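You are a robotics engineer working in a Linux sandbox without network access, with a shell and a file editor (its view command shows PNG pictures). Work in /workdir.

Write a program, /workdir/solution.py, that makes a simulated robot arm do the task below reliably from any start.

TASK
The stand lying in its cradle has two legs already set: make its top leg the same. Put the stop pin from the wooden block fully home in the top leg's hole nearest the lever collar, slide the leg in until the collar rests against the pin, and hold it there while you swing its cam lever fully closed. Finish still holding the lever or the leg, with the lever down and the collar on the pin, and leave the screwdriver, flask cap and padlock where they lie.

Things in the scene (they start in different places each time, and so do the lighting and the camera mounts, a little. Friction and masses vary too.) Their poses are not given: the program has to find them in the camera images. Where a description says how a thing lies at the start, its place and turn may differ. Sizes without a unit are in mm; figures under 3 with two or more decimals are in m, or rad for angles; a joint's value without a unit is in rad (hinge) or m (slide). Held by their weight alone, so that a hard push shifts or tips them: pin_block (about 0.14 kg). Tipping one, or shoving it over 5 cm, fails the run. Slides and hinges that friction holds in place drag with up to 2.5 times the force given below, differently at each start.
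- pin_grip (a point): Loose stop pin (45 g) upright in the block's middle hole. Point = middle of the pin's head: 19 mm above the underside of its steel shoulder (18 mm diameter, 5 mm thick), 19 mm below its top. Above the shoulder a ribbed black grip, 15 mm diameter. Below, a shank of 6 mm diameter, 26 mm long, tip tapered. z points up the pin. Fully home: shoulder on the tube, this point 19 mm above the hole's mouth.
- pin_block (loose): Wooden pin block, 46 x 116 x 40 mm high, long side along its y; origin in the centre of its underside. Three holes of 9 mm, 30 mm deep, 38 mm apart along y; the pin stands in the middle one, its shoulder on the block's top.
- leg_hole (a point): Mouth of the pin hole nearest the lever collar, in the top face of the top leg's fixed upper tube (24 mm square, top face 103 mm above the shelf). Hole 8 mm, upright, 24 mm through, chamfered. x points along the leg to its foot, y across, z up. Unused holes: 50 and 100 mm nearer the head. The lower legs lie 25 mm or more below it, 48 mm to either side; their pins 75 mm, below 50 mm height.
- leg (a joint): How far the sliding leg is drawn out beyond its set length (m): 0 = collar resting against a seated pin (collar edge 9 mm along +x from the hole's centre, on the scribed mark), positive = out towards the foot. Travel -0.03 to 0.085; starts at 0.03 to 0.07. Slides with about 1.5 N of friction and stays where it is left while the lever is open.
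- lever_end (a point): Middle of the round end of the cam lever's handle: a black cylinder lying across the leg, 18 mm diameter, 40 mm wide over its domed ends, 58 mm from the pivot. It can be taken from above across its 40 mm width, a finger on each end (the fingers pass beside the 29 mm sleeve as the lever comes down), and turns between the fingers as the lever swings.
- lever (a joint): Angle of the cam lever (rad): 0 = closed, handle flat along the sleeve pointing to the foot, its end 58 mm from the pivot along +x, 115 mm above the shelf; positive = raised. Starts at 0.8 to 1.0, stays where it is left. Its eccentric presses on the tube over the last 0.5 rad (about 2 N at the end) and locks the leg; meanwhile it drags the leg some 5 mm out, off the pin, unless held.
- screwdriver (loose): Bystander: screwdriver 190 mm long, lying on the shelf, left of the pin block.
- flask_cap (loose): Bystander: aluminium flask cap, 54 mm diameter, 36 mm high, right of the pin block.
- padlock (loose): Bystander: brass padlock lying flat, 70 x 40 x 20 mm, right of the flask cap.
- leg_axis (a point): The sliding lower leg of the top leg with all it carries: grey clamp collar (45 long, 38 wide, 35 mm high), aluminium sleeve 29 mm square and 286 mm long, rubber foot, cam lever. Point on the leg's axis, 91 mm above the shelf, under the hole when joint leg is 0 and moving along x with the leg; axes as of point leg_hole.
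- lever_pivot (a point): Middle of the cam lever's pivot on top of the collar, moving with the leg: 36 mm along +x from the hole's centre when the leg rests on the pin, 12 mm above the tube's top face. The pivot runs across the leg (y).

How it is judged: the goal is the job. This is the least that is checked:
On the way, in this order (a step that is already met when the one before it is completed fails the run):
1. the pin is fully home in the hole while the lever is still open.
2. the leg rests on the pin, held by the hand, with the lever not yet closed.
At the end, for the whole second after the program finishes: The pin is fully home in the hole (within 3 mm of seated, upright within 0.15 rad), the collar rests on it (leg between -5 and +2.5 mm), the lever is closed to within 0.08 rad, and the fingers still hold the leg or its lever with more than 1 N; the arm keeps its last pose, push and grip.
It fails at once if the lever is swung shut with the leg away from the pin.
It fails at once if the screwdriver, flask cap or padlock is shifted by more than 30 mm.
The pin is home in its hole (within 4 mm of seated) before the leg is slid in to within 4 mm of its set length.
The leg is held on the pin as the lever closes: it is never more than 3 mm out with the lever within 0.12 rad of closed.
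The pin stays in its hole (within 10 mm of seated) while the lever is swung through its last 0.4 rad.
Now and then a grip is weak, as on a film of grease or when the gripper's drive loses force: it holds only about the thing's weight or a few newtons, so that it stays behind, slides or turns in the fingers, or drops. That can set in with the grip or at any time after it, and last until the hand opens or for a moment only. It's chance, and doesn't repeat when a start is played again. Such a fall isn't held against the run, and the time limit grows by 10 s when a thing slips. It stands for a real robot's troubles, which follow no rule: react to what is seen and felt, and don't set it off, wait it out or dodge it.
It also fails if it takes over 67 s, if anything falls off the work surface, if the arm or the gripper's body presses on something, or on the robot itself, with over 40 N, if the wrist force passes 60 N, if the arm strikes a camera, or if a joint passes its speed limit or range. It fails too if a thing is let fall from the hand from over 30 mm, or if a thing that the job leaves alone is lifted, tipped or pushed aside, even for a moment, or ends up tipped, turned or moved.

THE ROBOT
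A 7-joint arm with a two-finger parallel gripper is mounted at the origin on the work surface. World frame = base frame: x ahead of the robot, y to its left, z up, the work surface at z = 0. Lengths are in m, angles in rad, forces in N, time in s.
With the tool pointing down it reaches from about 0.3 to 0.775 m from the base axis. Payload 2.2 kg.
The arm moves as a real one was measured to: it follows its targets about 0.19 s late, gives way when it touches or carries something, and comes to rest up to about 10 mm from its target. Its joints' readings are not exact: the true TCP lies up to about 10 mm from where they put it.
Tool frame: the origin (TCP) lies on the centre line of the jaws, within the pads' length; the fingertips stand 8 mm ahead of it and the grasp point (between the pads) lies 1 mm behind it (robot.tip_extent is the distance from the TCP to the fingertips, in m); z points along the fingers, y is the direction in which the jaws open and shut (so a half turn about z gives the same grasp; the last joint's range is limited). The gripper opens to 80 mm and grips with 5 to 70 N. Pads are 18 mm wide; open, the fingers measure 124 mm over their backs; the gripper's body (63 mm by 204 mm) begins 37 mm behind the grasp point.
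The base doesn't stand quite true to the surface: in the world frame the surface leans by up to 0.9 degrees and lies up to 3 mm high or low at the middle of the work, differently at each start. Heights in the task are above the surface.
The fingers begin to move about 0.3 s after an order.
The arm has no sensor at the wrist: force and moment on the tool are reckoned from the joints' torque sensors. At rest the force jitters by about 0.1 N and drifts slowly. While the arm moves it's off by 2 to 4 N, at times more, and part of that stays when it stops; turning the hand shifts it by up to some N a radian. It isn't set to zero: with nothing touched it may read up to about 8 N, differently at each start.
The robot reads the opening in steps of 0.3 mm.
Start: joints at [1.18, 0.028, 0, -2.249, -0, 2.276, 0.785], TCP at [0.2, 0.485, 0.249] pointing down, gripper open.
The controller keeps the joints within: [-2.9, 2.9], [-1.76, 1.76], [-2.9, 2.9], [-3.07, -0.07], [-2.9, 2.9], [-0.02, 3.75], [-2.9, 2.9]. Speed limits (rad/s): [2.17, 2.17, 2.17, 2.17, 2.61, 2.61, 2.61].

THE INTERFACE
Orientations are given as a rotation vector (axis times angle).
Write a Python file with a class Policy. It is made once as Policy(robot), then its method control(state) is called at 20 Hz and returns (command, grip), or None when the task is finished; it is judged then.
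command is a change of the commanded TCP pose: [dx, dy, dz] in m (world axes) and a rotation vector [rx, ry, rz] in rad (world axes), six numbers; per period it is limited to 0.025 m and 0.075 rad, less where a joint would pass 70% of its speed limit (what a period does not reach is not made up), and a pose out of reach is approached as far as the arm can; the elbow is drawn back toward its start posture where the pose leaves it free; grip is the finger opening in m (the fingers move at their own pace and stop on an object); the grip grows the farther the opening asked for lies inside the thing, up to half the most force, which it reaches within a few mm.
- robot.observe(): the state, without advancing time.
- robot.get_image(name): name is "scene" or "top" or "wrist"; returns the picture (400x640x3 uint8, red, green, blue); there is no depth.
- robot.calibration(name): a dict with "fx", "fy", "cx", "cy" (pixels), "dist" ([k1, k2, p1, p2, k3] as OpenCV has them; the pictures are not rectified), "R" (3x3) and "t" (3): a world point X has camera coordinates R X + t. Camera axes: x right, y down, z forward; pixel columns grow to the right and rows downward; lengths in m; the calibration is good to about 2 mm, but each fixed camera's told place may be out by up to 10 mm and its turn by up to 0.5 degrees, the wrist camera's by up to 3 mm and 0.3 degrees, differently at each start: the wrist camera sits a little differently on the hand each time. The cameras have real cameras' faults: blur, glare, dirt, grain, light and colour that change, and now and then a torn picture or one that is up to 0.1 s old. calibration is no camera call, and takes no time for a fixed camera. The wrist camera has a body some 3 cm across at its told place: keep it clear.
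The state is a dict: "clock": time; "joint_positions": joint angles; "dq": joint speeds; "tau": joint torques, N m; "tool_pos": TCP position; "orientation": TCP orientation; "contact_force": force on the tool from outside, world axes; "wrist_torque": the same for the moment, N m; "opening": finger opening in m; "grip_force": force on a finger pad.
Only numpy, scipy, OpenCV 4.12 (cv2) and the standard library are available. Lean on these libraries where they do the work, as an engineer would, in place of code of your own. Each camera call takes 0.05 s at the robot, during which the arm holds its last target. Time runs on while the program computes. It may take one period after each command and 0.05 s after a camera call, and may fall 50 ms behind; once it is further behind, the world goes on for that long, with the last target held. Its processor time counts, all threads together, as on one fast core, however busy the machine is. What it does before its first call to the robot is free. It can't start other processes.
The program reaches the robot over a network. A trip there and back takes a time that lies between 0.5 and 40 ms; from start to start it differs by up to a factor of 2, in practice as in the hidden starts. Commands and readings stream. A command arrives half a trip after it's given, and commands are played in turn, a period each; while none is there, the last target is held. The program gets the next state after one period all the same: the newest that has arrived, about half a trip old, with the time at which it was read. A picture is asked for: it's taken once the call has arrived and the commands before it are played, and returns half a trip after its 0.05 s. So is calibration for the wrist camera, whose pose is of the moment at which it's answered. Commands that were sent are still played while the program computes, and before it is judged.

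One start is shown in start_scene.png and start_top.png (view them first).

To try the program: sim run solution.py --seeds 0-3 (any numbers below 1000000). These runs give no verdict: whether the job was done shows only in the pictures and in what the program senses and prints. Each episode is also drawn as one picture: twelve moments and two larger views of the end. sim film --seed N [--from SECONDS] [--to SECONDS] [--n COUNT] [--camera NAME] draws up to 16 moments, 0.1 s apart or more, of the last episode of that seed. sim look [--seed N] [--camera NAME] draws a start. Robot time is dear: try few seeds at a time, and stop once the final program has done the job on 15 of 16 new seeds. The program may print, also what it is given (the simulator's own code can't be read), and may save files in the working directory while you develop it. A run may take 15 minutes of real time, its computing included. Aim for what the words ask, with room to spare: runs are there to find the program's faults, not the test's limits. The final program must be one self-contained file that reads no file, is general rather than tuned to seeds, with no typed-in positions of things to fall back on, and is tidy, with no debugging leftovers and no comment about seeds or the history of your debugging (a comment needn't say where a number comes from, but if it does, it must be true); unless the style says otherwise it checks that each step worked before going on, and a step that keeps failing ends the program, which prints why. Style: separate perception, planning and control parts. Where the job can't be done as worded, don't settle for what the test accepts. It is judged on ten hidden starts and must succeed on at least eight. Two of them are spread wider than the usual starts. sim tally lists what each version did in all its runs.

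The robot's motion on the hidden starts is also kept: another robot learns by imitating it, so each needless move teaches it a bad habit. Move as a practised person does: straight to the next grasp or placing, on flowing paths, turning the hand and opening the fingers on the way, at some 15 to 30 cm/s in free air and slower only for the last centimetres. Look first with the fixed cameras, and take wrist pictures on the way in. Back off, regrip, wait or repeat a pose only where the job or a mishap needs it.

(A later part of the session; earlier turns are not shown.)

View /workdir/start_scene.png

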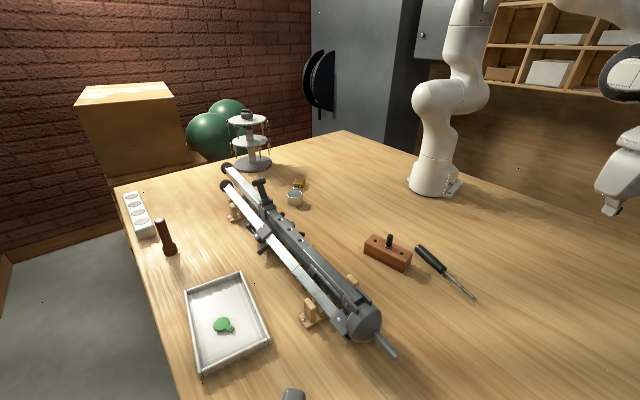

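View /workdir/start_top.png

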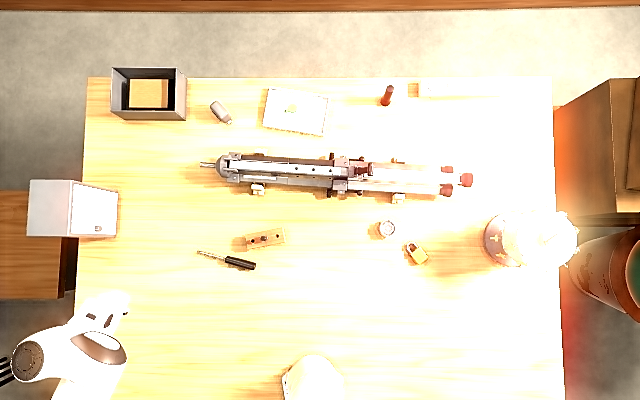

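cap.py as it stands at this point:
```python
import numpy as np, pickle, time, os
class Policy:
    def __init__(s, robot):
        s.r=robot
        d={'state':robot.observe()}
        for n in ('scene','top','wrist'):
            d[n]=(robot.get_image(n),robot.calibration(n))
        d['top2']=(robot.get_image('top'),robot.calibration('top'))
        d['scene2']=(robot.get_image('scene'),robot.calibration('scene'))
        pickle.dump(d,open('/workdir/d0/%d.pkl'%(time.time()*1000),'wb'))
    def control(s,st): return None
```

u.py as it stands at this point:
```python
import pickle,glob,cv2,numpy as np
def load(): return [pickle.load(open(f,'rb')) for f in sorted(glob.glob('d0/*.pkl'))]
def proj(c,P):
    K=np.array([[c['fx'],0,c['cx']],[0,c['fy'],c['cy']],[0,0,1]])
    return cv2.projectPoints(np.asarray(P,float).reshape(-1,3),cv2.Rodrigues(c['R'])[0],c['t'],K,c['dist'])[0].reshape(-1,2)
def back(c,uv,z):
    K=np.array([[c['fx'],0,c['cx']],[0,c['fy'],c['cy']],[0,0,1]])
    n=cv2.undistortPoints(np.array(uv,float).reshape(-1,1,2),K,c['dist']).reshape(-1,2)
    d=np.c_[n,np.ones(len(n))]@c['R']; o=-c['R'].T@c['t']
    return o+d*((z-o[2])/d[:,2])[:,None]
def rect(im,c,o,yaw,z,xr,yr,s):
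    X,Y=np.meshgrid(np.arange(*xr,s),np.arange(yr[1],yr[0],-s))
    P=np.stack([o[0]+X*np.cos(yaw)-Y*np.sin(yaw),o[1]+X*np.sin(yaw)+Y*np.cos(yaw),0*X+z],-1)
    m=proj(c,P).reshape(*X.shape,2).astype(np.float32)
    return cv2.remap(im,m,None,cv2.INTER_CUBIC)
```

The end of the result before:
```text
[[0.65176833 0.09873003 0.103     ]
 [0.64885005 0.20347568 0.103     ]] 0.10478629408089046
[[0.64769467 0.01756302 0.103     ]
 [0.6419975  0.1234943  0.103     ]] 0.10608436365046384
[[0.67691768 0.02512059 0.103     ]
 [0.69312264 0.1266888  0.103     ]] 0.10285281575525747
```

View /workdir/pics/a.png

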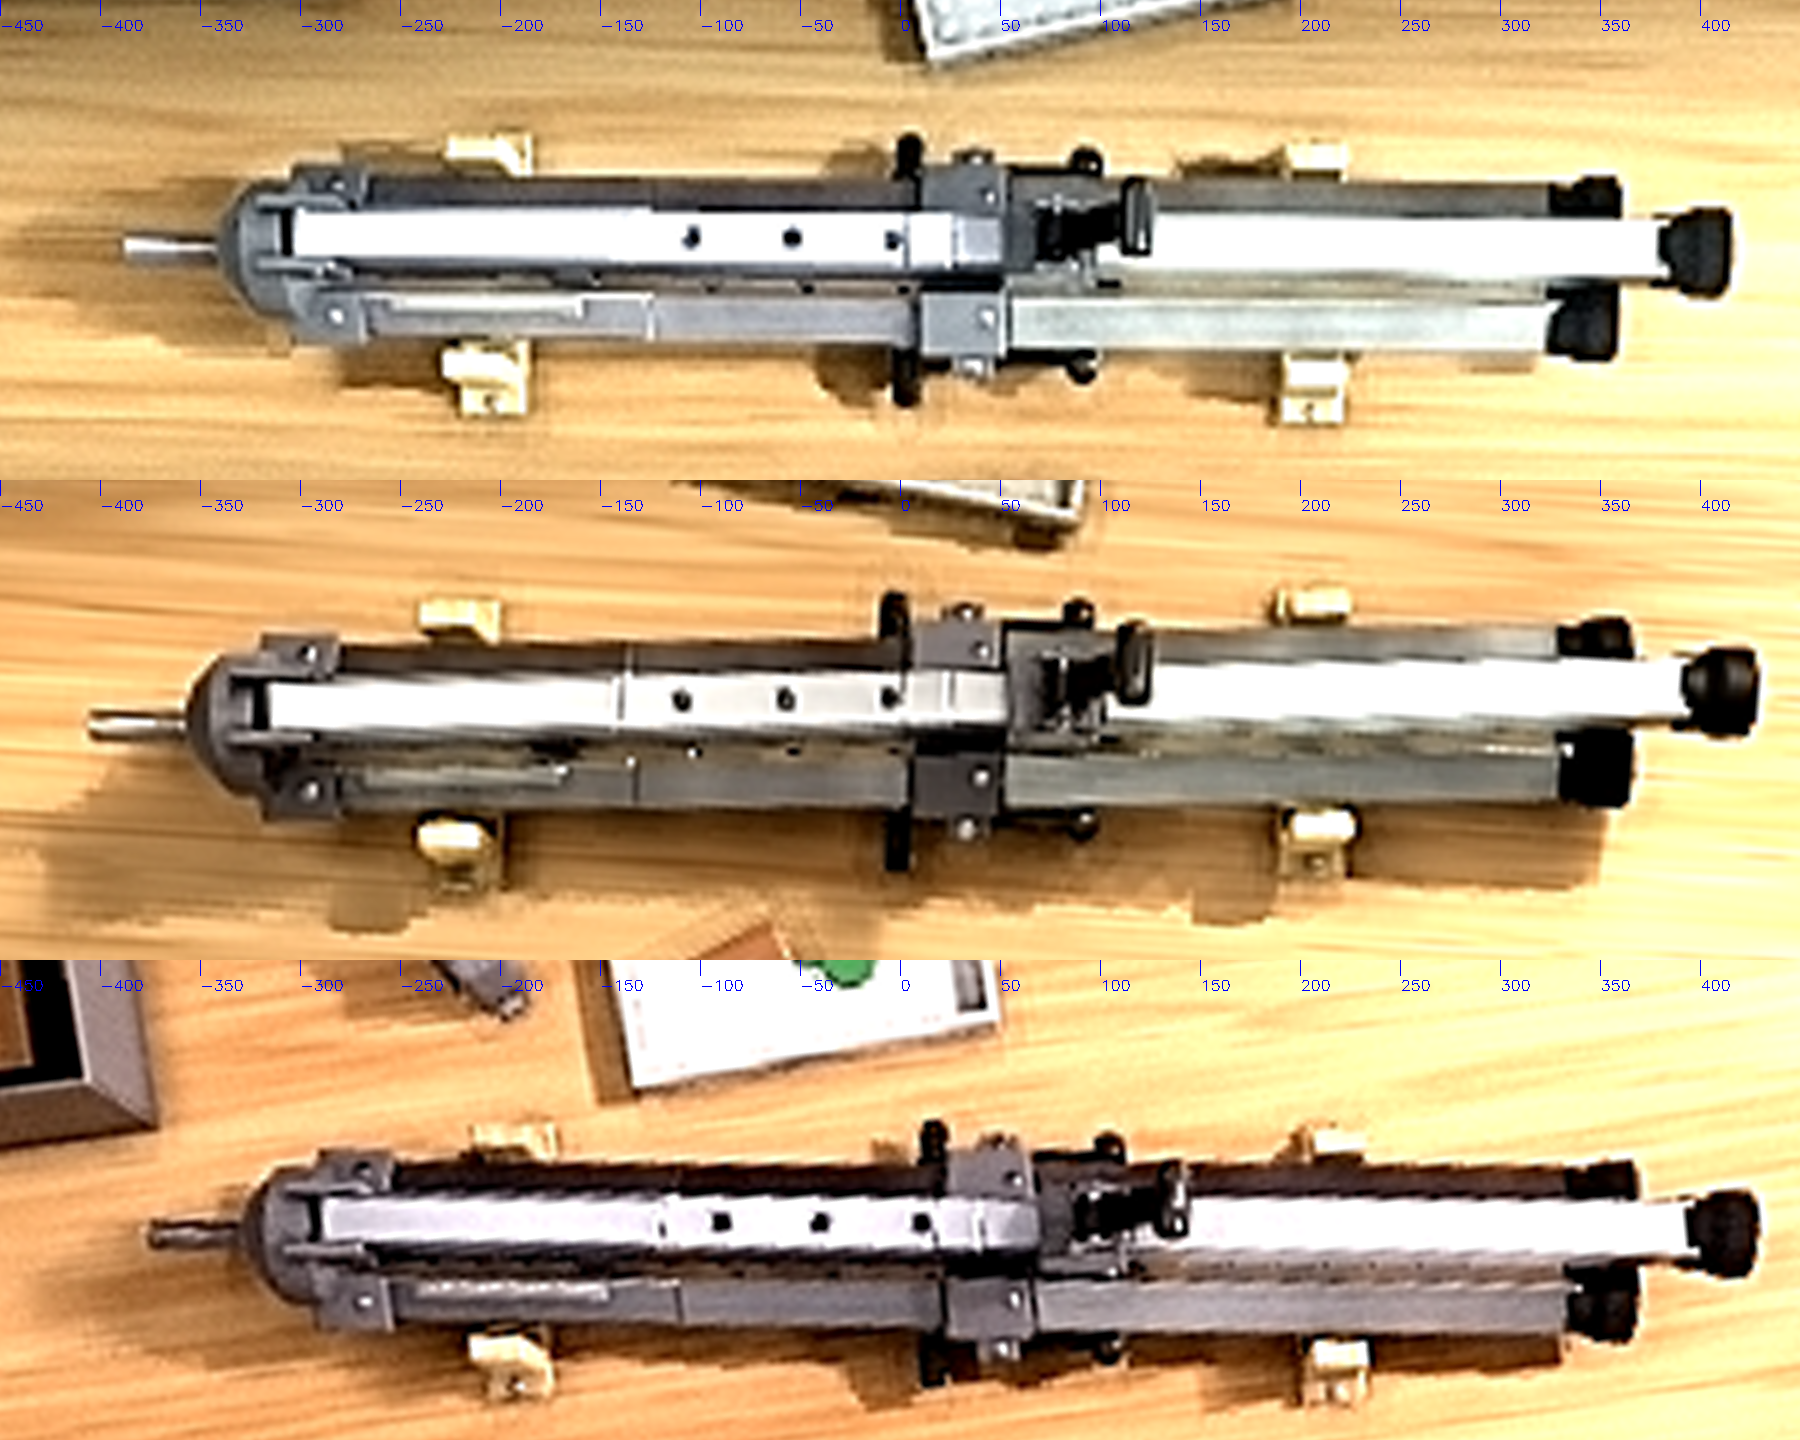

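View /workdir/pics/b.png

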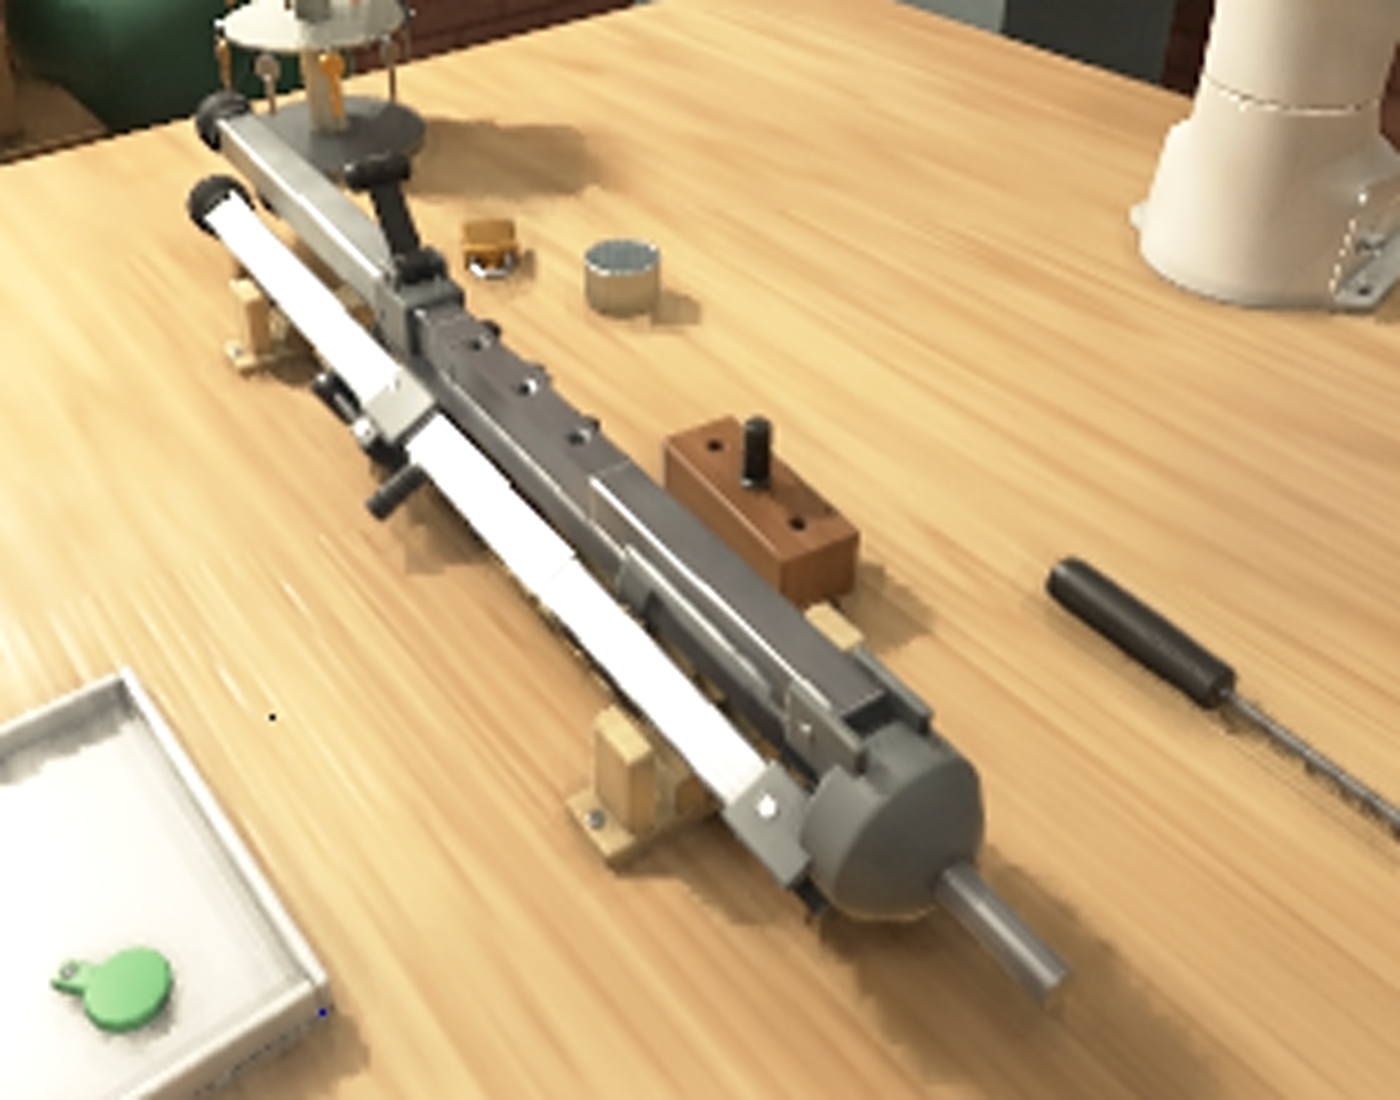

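```bash
cd /workdir; cat > coarse.py <<'E'
import numpy as np, cv2
from scipy.spatial.transform import Rotation
TUBE_TOP=.103; HOLE_PITCH=.05; BLOCK_TOP=.04
def rot_z(a):
    c,s=np.cos(a),np.sin(a); return np.array([[c,-s,0],[s,c,0],[0,0,1.]])

class View:
    """A picture with the pose and lens of the camera that took it."""

    def __init__(self, image, calibration):
        self.image = image
        self.R, self.t = np.array(calibration["R"]), np.array(calibration["t"])
        self.dist = np.array(calibration["dist"], float)
        self.K = np.array([[calibration["fx"], 0, calibration["cx"]],
                           [0, calibration["fy"], calibration["cy"]], [0, 0, 1.0]])

    @property
    def eye(self):
        return -self.R.T @ self.t

    def project(self, points):
        flat = np.asarray(points, float).reshape(-1, 3)
        pixels = cv2.projectPoints(flat, cv2.Rodrigues(self.R)[0], self.t, self.K, self.dist)[0]
        return pixels.reshape(np.shape(points)[:-1] + (2,))

    def plan(self, corner, yaw, step, size):
        """The picture laid out on a level grid: columns along yaw, rows 90 degrees left of it."""
        axes = rot_z(yaw)
        grid_to_camera = np.column_stack([self.R @ axes[:, 0] * step, self.R @ axes[:, 1] * step,
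                                          self.R @ corner + self.t])
        maps = cv2.initUndistortRectifyMap(self.K, self.dist, np.linalg.inv(grid_to_camera),
                                           np.eye(3), size, cv2.CV_32FC1)
        return cv2.remap(self.image, *maps, cv2.INTER_LINEAR, borderMode=cv2.BORDER_REPLICATE)

def logim(im): return np.log(im.astype(np.float32)+12)

STEP=.004
def drawn(rects, half, yaw, step):
    """rects: (x0,x1,y0,y1,value)"""
    nx,ny=half
    X,Y=np.meshgrid(np.arange(-nx,nx+1)*step,np.arange(-ny,ny+1)*step)
    x=X*np.cos(yaw)+Y*np.sin(yaw); y=-X*np.sin(yaw)+Y*np.cos(yaw)
    T=np.zeros(X.shape,np.float32); M=np.zeros(X.shape,bool)
    for x0,x1,y0,y1,v in rects:
        m=(x>=x0)&(x<=x1)&(y>=y0)&(y<=y1); T[m]=v; M|=m
    T[M]-=T[M].mean()
    return T/np.abs(T).sum()*2

STAND=[(-.39,.44,-.08,.08,0),(-.35,.365,-.043,.043,1),(-.40,-.35,-.008,.008,1),(.365,.41,-.018,.018,1),(-.01,.1,-.06,.06,1)]
STAND_YAWS=np.radians(np.arange(-36,37,2))
STAND_T=[drawn(STAND,(112,80),a,STEP) for a in STAND_YAWS]
# map: columns along -y, rows along +x
def cell(corner,c,r,step): return corner+rot_z(-np.pi/2)@np.array([c*step,r*step,0])

def find_stand(views):
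    corner=np.array([.45-80*STEP,.28+112*STEP,.06]); size=(225+130,161+90)
    F=0
    for v in views:
        p=cv2.GaussianBlur(v.plan(corner,-np.pi/2,STEP,size),(0,0),.8)
        L=logim(p); w=L[...,0]-L[...,2]
        tab=np.median(w[70:190,60:300])
        blown=np.clip((p.min(2).astype(np.float32)-200)/40,0,1)
        g=np.clip(1.6-1.6*w/max(tab,.25),0,1)
        F=F+(g*(1-blown)+.2*blown).astype(np.float32)
    S=np.array([cv2.matchTemplate(F,T,cv2.TM_CCORR) for T in STAND_T])
    k,r,c=np.unravel_index(S.argmax(),S.shape)
    o=cell(corner,c+112,r+80,STEP); o[2]=TUBE_TOP
    return o,STAND_YAWS[k]-np.pi/2,S.max(),F

def find_holes(views,o,yaw):
    step=.002; tot=0; dbg=[]
    yaws=np.radians(np.arange(-3,3.1,1))
    maps=[]
    for v in views:
        corner=o+rot_z(yaw)@[-.17,-.04,0]
        g=logim(v.plan(corner,yaw,step,(126,41))).mean(2)
        dark=cv2.morphologyEx(cv2.GaussianBlur(g,(0,0),1),cv2.MORPH_BLACKHAT,np.ones((1,9),np.uint8))
        dark=np.sqrt(np.minimum(dark,.6))
        s=dark[:,:-50]+dark[:,25:-25]+dark[:,50:]+3*np.minimum(np.minimum(dark[:,:-50],dark[:,25:-25]),dark[:,50:])
        maps.append(s); dbg.append(dark)
    tot=sum(.5*m+.5*cv2.dilate(m,np.ones((7,7),np.uint8)) for m in maps)
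    X,Y=np.meshgrid(np.arange(76)*step-.07,np.arange(41)*step-.04)
    tot=tot-.5*((X/.03)**2+(Y/.015)**2)
    r,c=np.unravel_index(tot.argmax(),tot.shape)
    return o+rot_z(yaw)@[X[r,c],Y[r,c],0],(X[r,c],Y[r,c],tot.max())

BLOCK=[(-.078,.078,-.043,.043,0),(-.058,.058,-.023,.023,1)]
BY=np.radians(np.arange(-90,90,10))
BT=[drawn(BLOCK,(23,23),a,STEP) for a in BY]
def find_block(views,o,yaw):
    corner=np.array([.22,.42,.03]); size=(200,130)
    X,Y=np.meshgrid(np.arange(size[0]),np.arange(size[1]))
    P=np.stack([corner[0]+Y*STEP,corner[1]-X*STEP,0*X],-1)
    side=(P-o)@rot_z(yaw)[:,1]
    F=0;Fs=[]
    for v in views:
        p=cv2.GaussianBlur(v.plan(corner,-np.pi/2,STEP,size),(0,0),.8)
        L=logim(p); d=L-logim(cv2.medianBlur(p,51))
        red=np.clip((d[...,0]-d[...,1])/.15,0,1); dark=np.clip(-d[...,1:].mean(2)/.3,0,1)
        f=red*dark*(side<-.04); Fs.append(f)
        F=F+f.astype(np.float32)
    S=np.array([cv2.matchTemplate(F,T,cv2.TM_CCORR) for T in BT])
    k,r,c=np.unravel_index(S.argmax(),S.shape)
    b=cell(corner,c+23,r+23,STEP); b[2]=BLOCK_TOP
    S2=S.max(0); cv2.circle(S2,(int(c),int(r)),18,0,-1)
    return b,BY[k]-np.pi/2,(S.max(),S2.max()),np.hstack(Fs)
E
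sim run cap.py --seeds 24-47 | grep -c ran
cat > tc.py <<'E'
from u import load
from coarse import *
import time
D=load(); out=[]
for i,d in enumerate(D):
    V=[View(*d[n]) for n in ('top','scene')]
    t=time.time()
    o,yaw,s,F=find_stand(V); h,info=find_holes(V,o,yaw); b,by,bs,FB=find_block(V,h,yaw)
    print(i,np.round(h[:2],3),round(np.degrees(yaw)+90),round(s,2),np.round(info,3),np.round(b[:2],3),round(np.degrees(by)+90),np.round(bs,2),np.round(((b-h)@rot_z(yaw))[:2],3),round(time.time()-t,2))
    ims=[]
    for v in V:
        im=cv2.resize(v.image[...,::-1],None,fx=2,fy=2)
        P=[h+rot_z(yaw)@[x,0,0] for x in (0,-.05,-.1,-.3,.33)]+[b+rot_z(by)@[x,0,0] for x in (-.038,0,.038)]
        for u in v.project(np.array(P)): cv2.circle(im,tuple(np.int32(u*2+.5)),2,(0,255,0),-1)
        c=np.int32(v.project((h+b)/2)*2); ims.append(cv2.getRectSubPix(im,(240,200),(float(c[0]),float(c[1]))))
    cv2.putText(ims[0],str(i),(5,25),0,1,(0,0,255),2); out.append(np.hstack(ims))
for k in range(len(out)//24): cv2.imwrite(f'pics/c{k}.png',np.vstack([np.hstack(out[24*k+j*4:24*k+j*4+4]) for j in range(6)]))
E
python3 tc.py
```

```text
24
0 [0.642 0.133] 12 1.03 [0.000e+00 4.000e-03 5.652e+00] [ 0.504 -0.056] -10 [0.74 0.62] [ 0.156 -0.174] 0.09
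1 [0.633 0.105] -14 1.21 [2.000e-03 4.000e-03 5.804e+00] [0.436 0.052] 30 [0.82 0.57] [ 0.099 -0.179] 0.08
2 [0.675 0.118] 2 1.1 [0.026 0.    7.774] [0.48  0.004] -10 [1.17 0.89] [ 0.107 -0.199] 0.08
3 [0.612 0.12 ] -12 1.11 [ 0.000e+00 -2.000e-03  9.286e+00] [ 0.436 -0.068] -30 [1.01 0.92] [ 0.221 -0.133] 0.08
4 [0.67  0.032] -12 1.26 [0.    0.    7.576] [ 0.488 -0.092] 30 [0.84 0.5 ] [ 0.159 -0.152] 0.08
5 [0.618 0.206] -6 1.13 [-2.00e-03  0.00e+00  9.29e+00] [ 0.464 -0.064] 20 [1.07 0.51] [ 0.285 -0.125] 0.08
6 [0.671 0.065] 6 0.65 [-8.000e-03  6.000e-03  7.036e+00] [0.54  0.024] 10 [1.08 0.87] [ 0.027 -0.135] 0.08
7 [0.62  0.144] -8 1.27 [-1.200e-02 -4.000e-03  8.595e+00] [0.472 0.076] 10 [0.85 0.56] [ 0.088 -0.137] 0.08
8 [0.678 0.078] 6 1.1 [1.800e-02 2.000e-03 7.412e+00] [ 0.556 -0.128] -20 [1.12 0.72] [ 0.192 -0.143] 0.08
9 [0.67  0.062] -4 1.02 [-6.000e-03  0.000e+00  8.199e+00] [0.616 0.216] 0 [0.86 0.7 ] [-0.15  -0.065] 0.08
10 [0.667 0.019] -10 1.13 [-8.000e-03  4.000e-03  9.224e+00] [0.456 0.036] 20 [0.9  0.61] [ 0.02  -0.211] 0.08
11 [ 0.578 -0.055] -12 0.79 [ 8.000e-03 -2.000e-03  6.065e+00] [0.448 0.04 ] 30 [0.71 0.44] [-0.066 -0.147] 0.08
12 [0.664 0.026] -10 1.14 [-0.01   0.     9.005] [0.544 0.056] 40 [1.1  0.52] [-0.009 -0.123] 0.08
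13 [0.622 0.028] -6 1.31 [-4.000e-03  0.000e+00  6.749e+00] [ 0.448 -0.012] 20 [1.   0.34] [ 0.058 -0.169] 0.08
14 [0.636 0.074] 10 1.15 [-2.000e-03  2.000e-03  8.967e+00] [0.496 0.172] 30 [1.23 0.61] [-0.12  -0.121] 0.08
15 [0.659 0.182] -12 1.05 [-6.000e-03  0.000e+00  9.275e+00] [ 0.472 -0.02 ] 50 [0.72 0.28] [ 0.236 -0.141] 0.08
16 [0.645 0.129] -6 0.79 [-0.014  0.01   5.426] [0.424 0.272] 0 [0.65 0.55] [-0.119 -0.235] 0.08
17 [ 0.572 -0.096] -4 1.01 [-4.000e-03  2.000e-03  5.915e+00] [0.496 0.064] -50 [0.69 0.59] [-0.154 -0.087] 0.08
18 [0.562 0.03 ] -8 0.73 [ 4.000e-03 -1.200e-02  7.843e+00] [0.44  0.092] 0 [0.96 0.38] [-0.045 -0.129] 0.08
19 [0.63  0.046] -12 1.22 [-2.000e-03  0.000e+00  7.774e+00] [0.464 0.04 ] 30 [0.99 0.53] [ 0.04  -0.162] 0.08
20 [0.65  0.104] 0 1.11 [-4.000e-03  0.000e+00  9.286e+00] [ 0.5   -0.004] -20 [1.05 0.8 ] [ 0.108 -0.15 ] 0.08
21 [0.704 0.013] -12 1.08 [-2.000e-03  6.000e-03  5.487e+00] [0.52  0.036] -10 [0.58 0.38] [ 0.016 -0.185] 0.08
22 [0.627 0.052] -10 1.25 [ 4.000e-03 -2.000e-03  8.101e+00] [0.432 0.004] 20 [1.19 0.53] [ 0.082 -0.184] 0.08
23 [0.647 0.024] 4 1.08 [-8.000e-03  2.000e-03  5.269e+00] [0.488 0.12 ] 30 [1.18 0.74] [-0.107 -0.152] 0.08
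24 [ 0.674 -0.037] -6 1.04 [2.000e-02 6.000e-03 6.585e+00] [0.496 0.028] 50 [1.02 0.75] [-0.046 -0.184] 0.08
25 [0.672 0.138] 0 1.16 [-6.000e-03  2.000e-03  8.416e+00] [ 0.516 -0.076] 10 [0.91 0.53] [ 0.214 -0.156] 0.08
26 [0.647 0.152] 6 1.05 [-8.000e-03  2.000e-03  5.422e+00] [ 0.432 -0.04 ] 0 [0.67 0.44] [ 0.169 -0.234] 0.08
27 [ 0.562 -0.074] -4 0.83 [-6.000e-03  4.000e-03  8.335e+00] [0.388 0.212] 0 [0.66 0.59] [-0.273 -0.194] 0.08
28 [0.668 0.132] -12 1.16 [-8.00e-03  0.00e+00  9.26e+00] [0.476 0.112] 10 [1.09 0.87] [ 0.059 -0.183] 0.08
29 [0.613 0.054] -8 0.92 [-1.000e-02 -2.000e-03  5.683e+00] [0.448 0.004] 10 [0.75 0.5 ] [ 0.073 -0.157] 0.08
30 [0.587 0.032] 4 0.9 [-8.000e-03 -2.000e-03  4.999e+00] [ 0.464 -0.032] 10 [0.9  0.54] [ 0.055 -0.128] 0.08
31 [0.546 0.116] 0 1.22 [-4.000e-03 -4.000e-03  6.109e+00] [ 0.408 -0.128] -10 [0.97 0.66] [ 0.244 -0.138] 0.08
32 [ 0.669 -0.008] -4 1.18 [ 8.000e-03 -4.000e-03  5.325e+00] [ 0.544 -0.036] 10 [0.93 0.34] [ 0.037 -0.123] 0.08
33 [0.685 0.048] -8 1.29 [-8.000e-03 -2.000e-03  9.251e+00] [0.476 0.048] 20 [1.13 0.56] [ 0.029 -0.207] 0.08
34 [0.569 0.077] 4 0.95 [-8.000e-03  8.000e-03  8.024e+00] [0.4   0.084] 10 [1.17 0.67] [-0.019 -0.168] 0.08
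35 [0.624 0.143] 14 1.18 [2.000e-03 2.000e-03 6.905e+00] [0.532 0.048] 10 [0.85 0.47] [ 0.069 -0.113] 0.08
36 [0.658 0.162] 4 0.83 [-2.000e-03  4.000e-03  7.391e+00] [ 0.508 -0.16 ] -50 [1.04 0.76] [ 0.311 -0.172] 0.08
37 [0.626 0.14 ] -4 1.23 [-4.000e-03  0.000e+00  7.389e+00] [0.456 0.184] 0 [1.06 0.52] [-0.032 -0.173] 0.08
38 [ 0.605 -0.036] 4 1.19 [-0.008  0.     4.817] [0.456 0.096] 0 [0.62 0.4 ] [-0.142 -0.14 ] 0.08
39 [0.682 0.   ] -6 1.28 [0.    0.    9.295] [ 0.44  -0.152] 10 [0.93 0.57] [ 0.176 -0.225] 0.08
40 [0.659 0.192] 10 1.08 [4.000e-03 0.000e+00 8.835e+00] [0.524 0.088] 50 [0.98 0.3 ] [ 0.079 -0.151] 0.08
41 [0.617 0.054] -12 1.07 [-6.000e-03 -2.000e-03  5.348e+00] [0.584 0.212] -10 [0.68 0.64] [-0.147 -0.065] 0.08
42 [0.615 0.034] 10 1.22 [-6.0e-03  2.0e-03  8.6e+00] [ 0.472 -0.116] -10 [0.83 0.66] [ 0.123 -0.167] 0.08
43 [ 0.688 -0.04 ] 6 1.11 [ 0.000e+00 -2.000e-03  8.846e+00] [0.504 0.012] 30 [1.05 1.02] [-0.071 -0.178] 0.08
44 [0.657 0.074] 8 0.9 [-1.000e-02  4.000e-03  6.892e+00] [0.48  0.088] 20 [0.95 0.67] [-0.038 -0.173] 0.08
45 [0.673 0.016] 12 1.12 [-4.000e-03  0.000e+00  8.541e+00] [0.452 0.024] 0 [1.04 0.44] [-0.054 -0.215] 0.08
46 [ 0.642 -0.052] 2 1.15 [-8.00e-03 -4.00e-03  7.83e+00] [ 0.436 -0.036] 0 [1.27 0.59] [-0.023 -0.205] 0.08
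47 [0.654 0.118] -12 1.27 [2.000e-03 0.000e+00 7.893e+00] [0.424 0.124] 10 [0.96 0.63] [ 0.042 -0.226] 0.08
```

View /workdir/pics/c0.png

View /workdir/pics/c1.png

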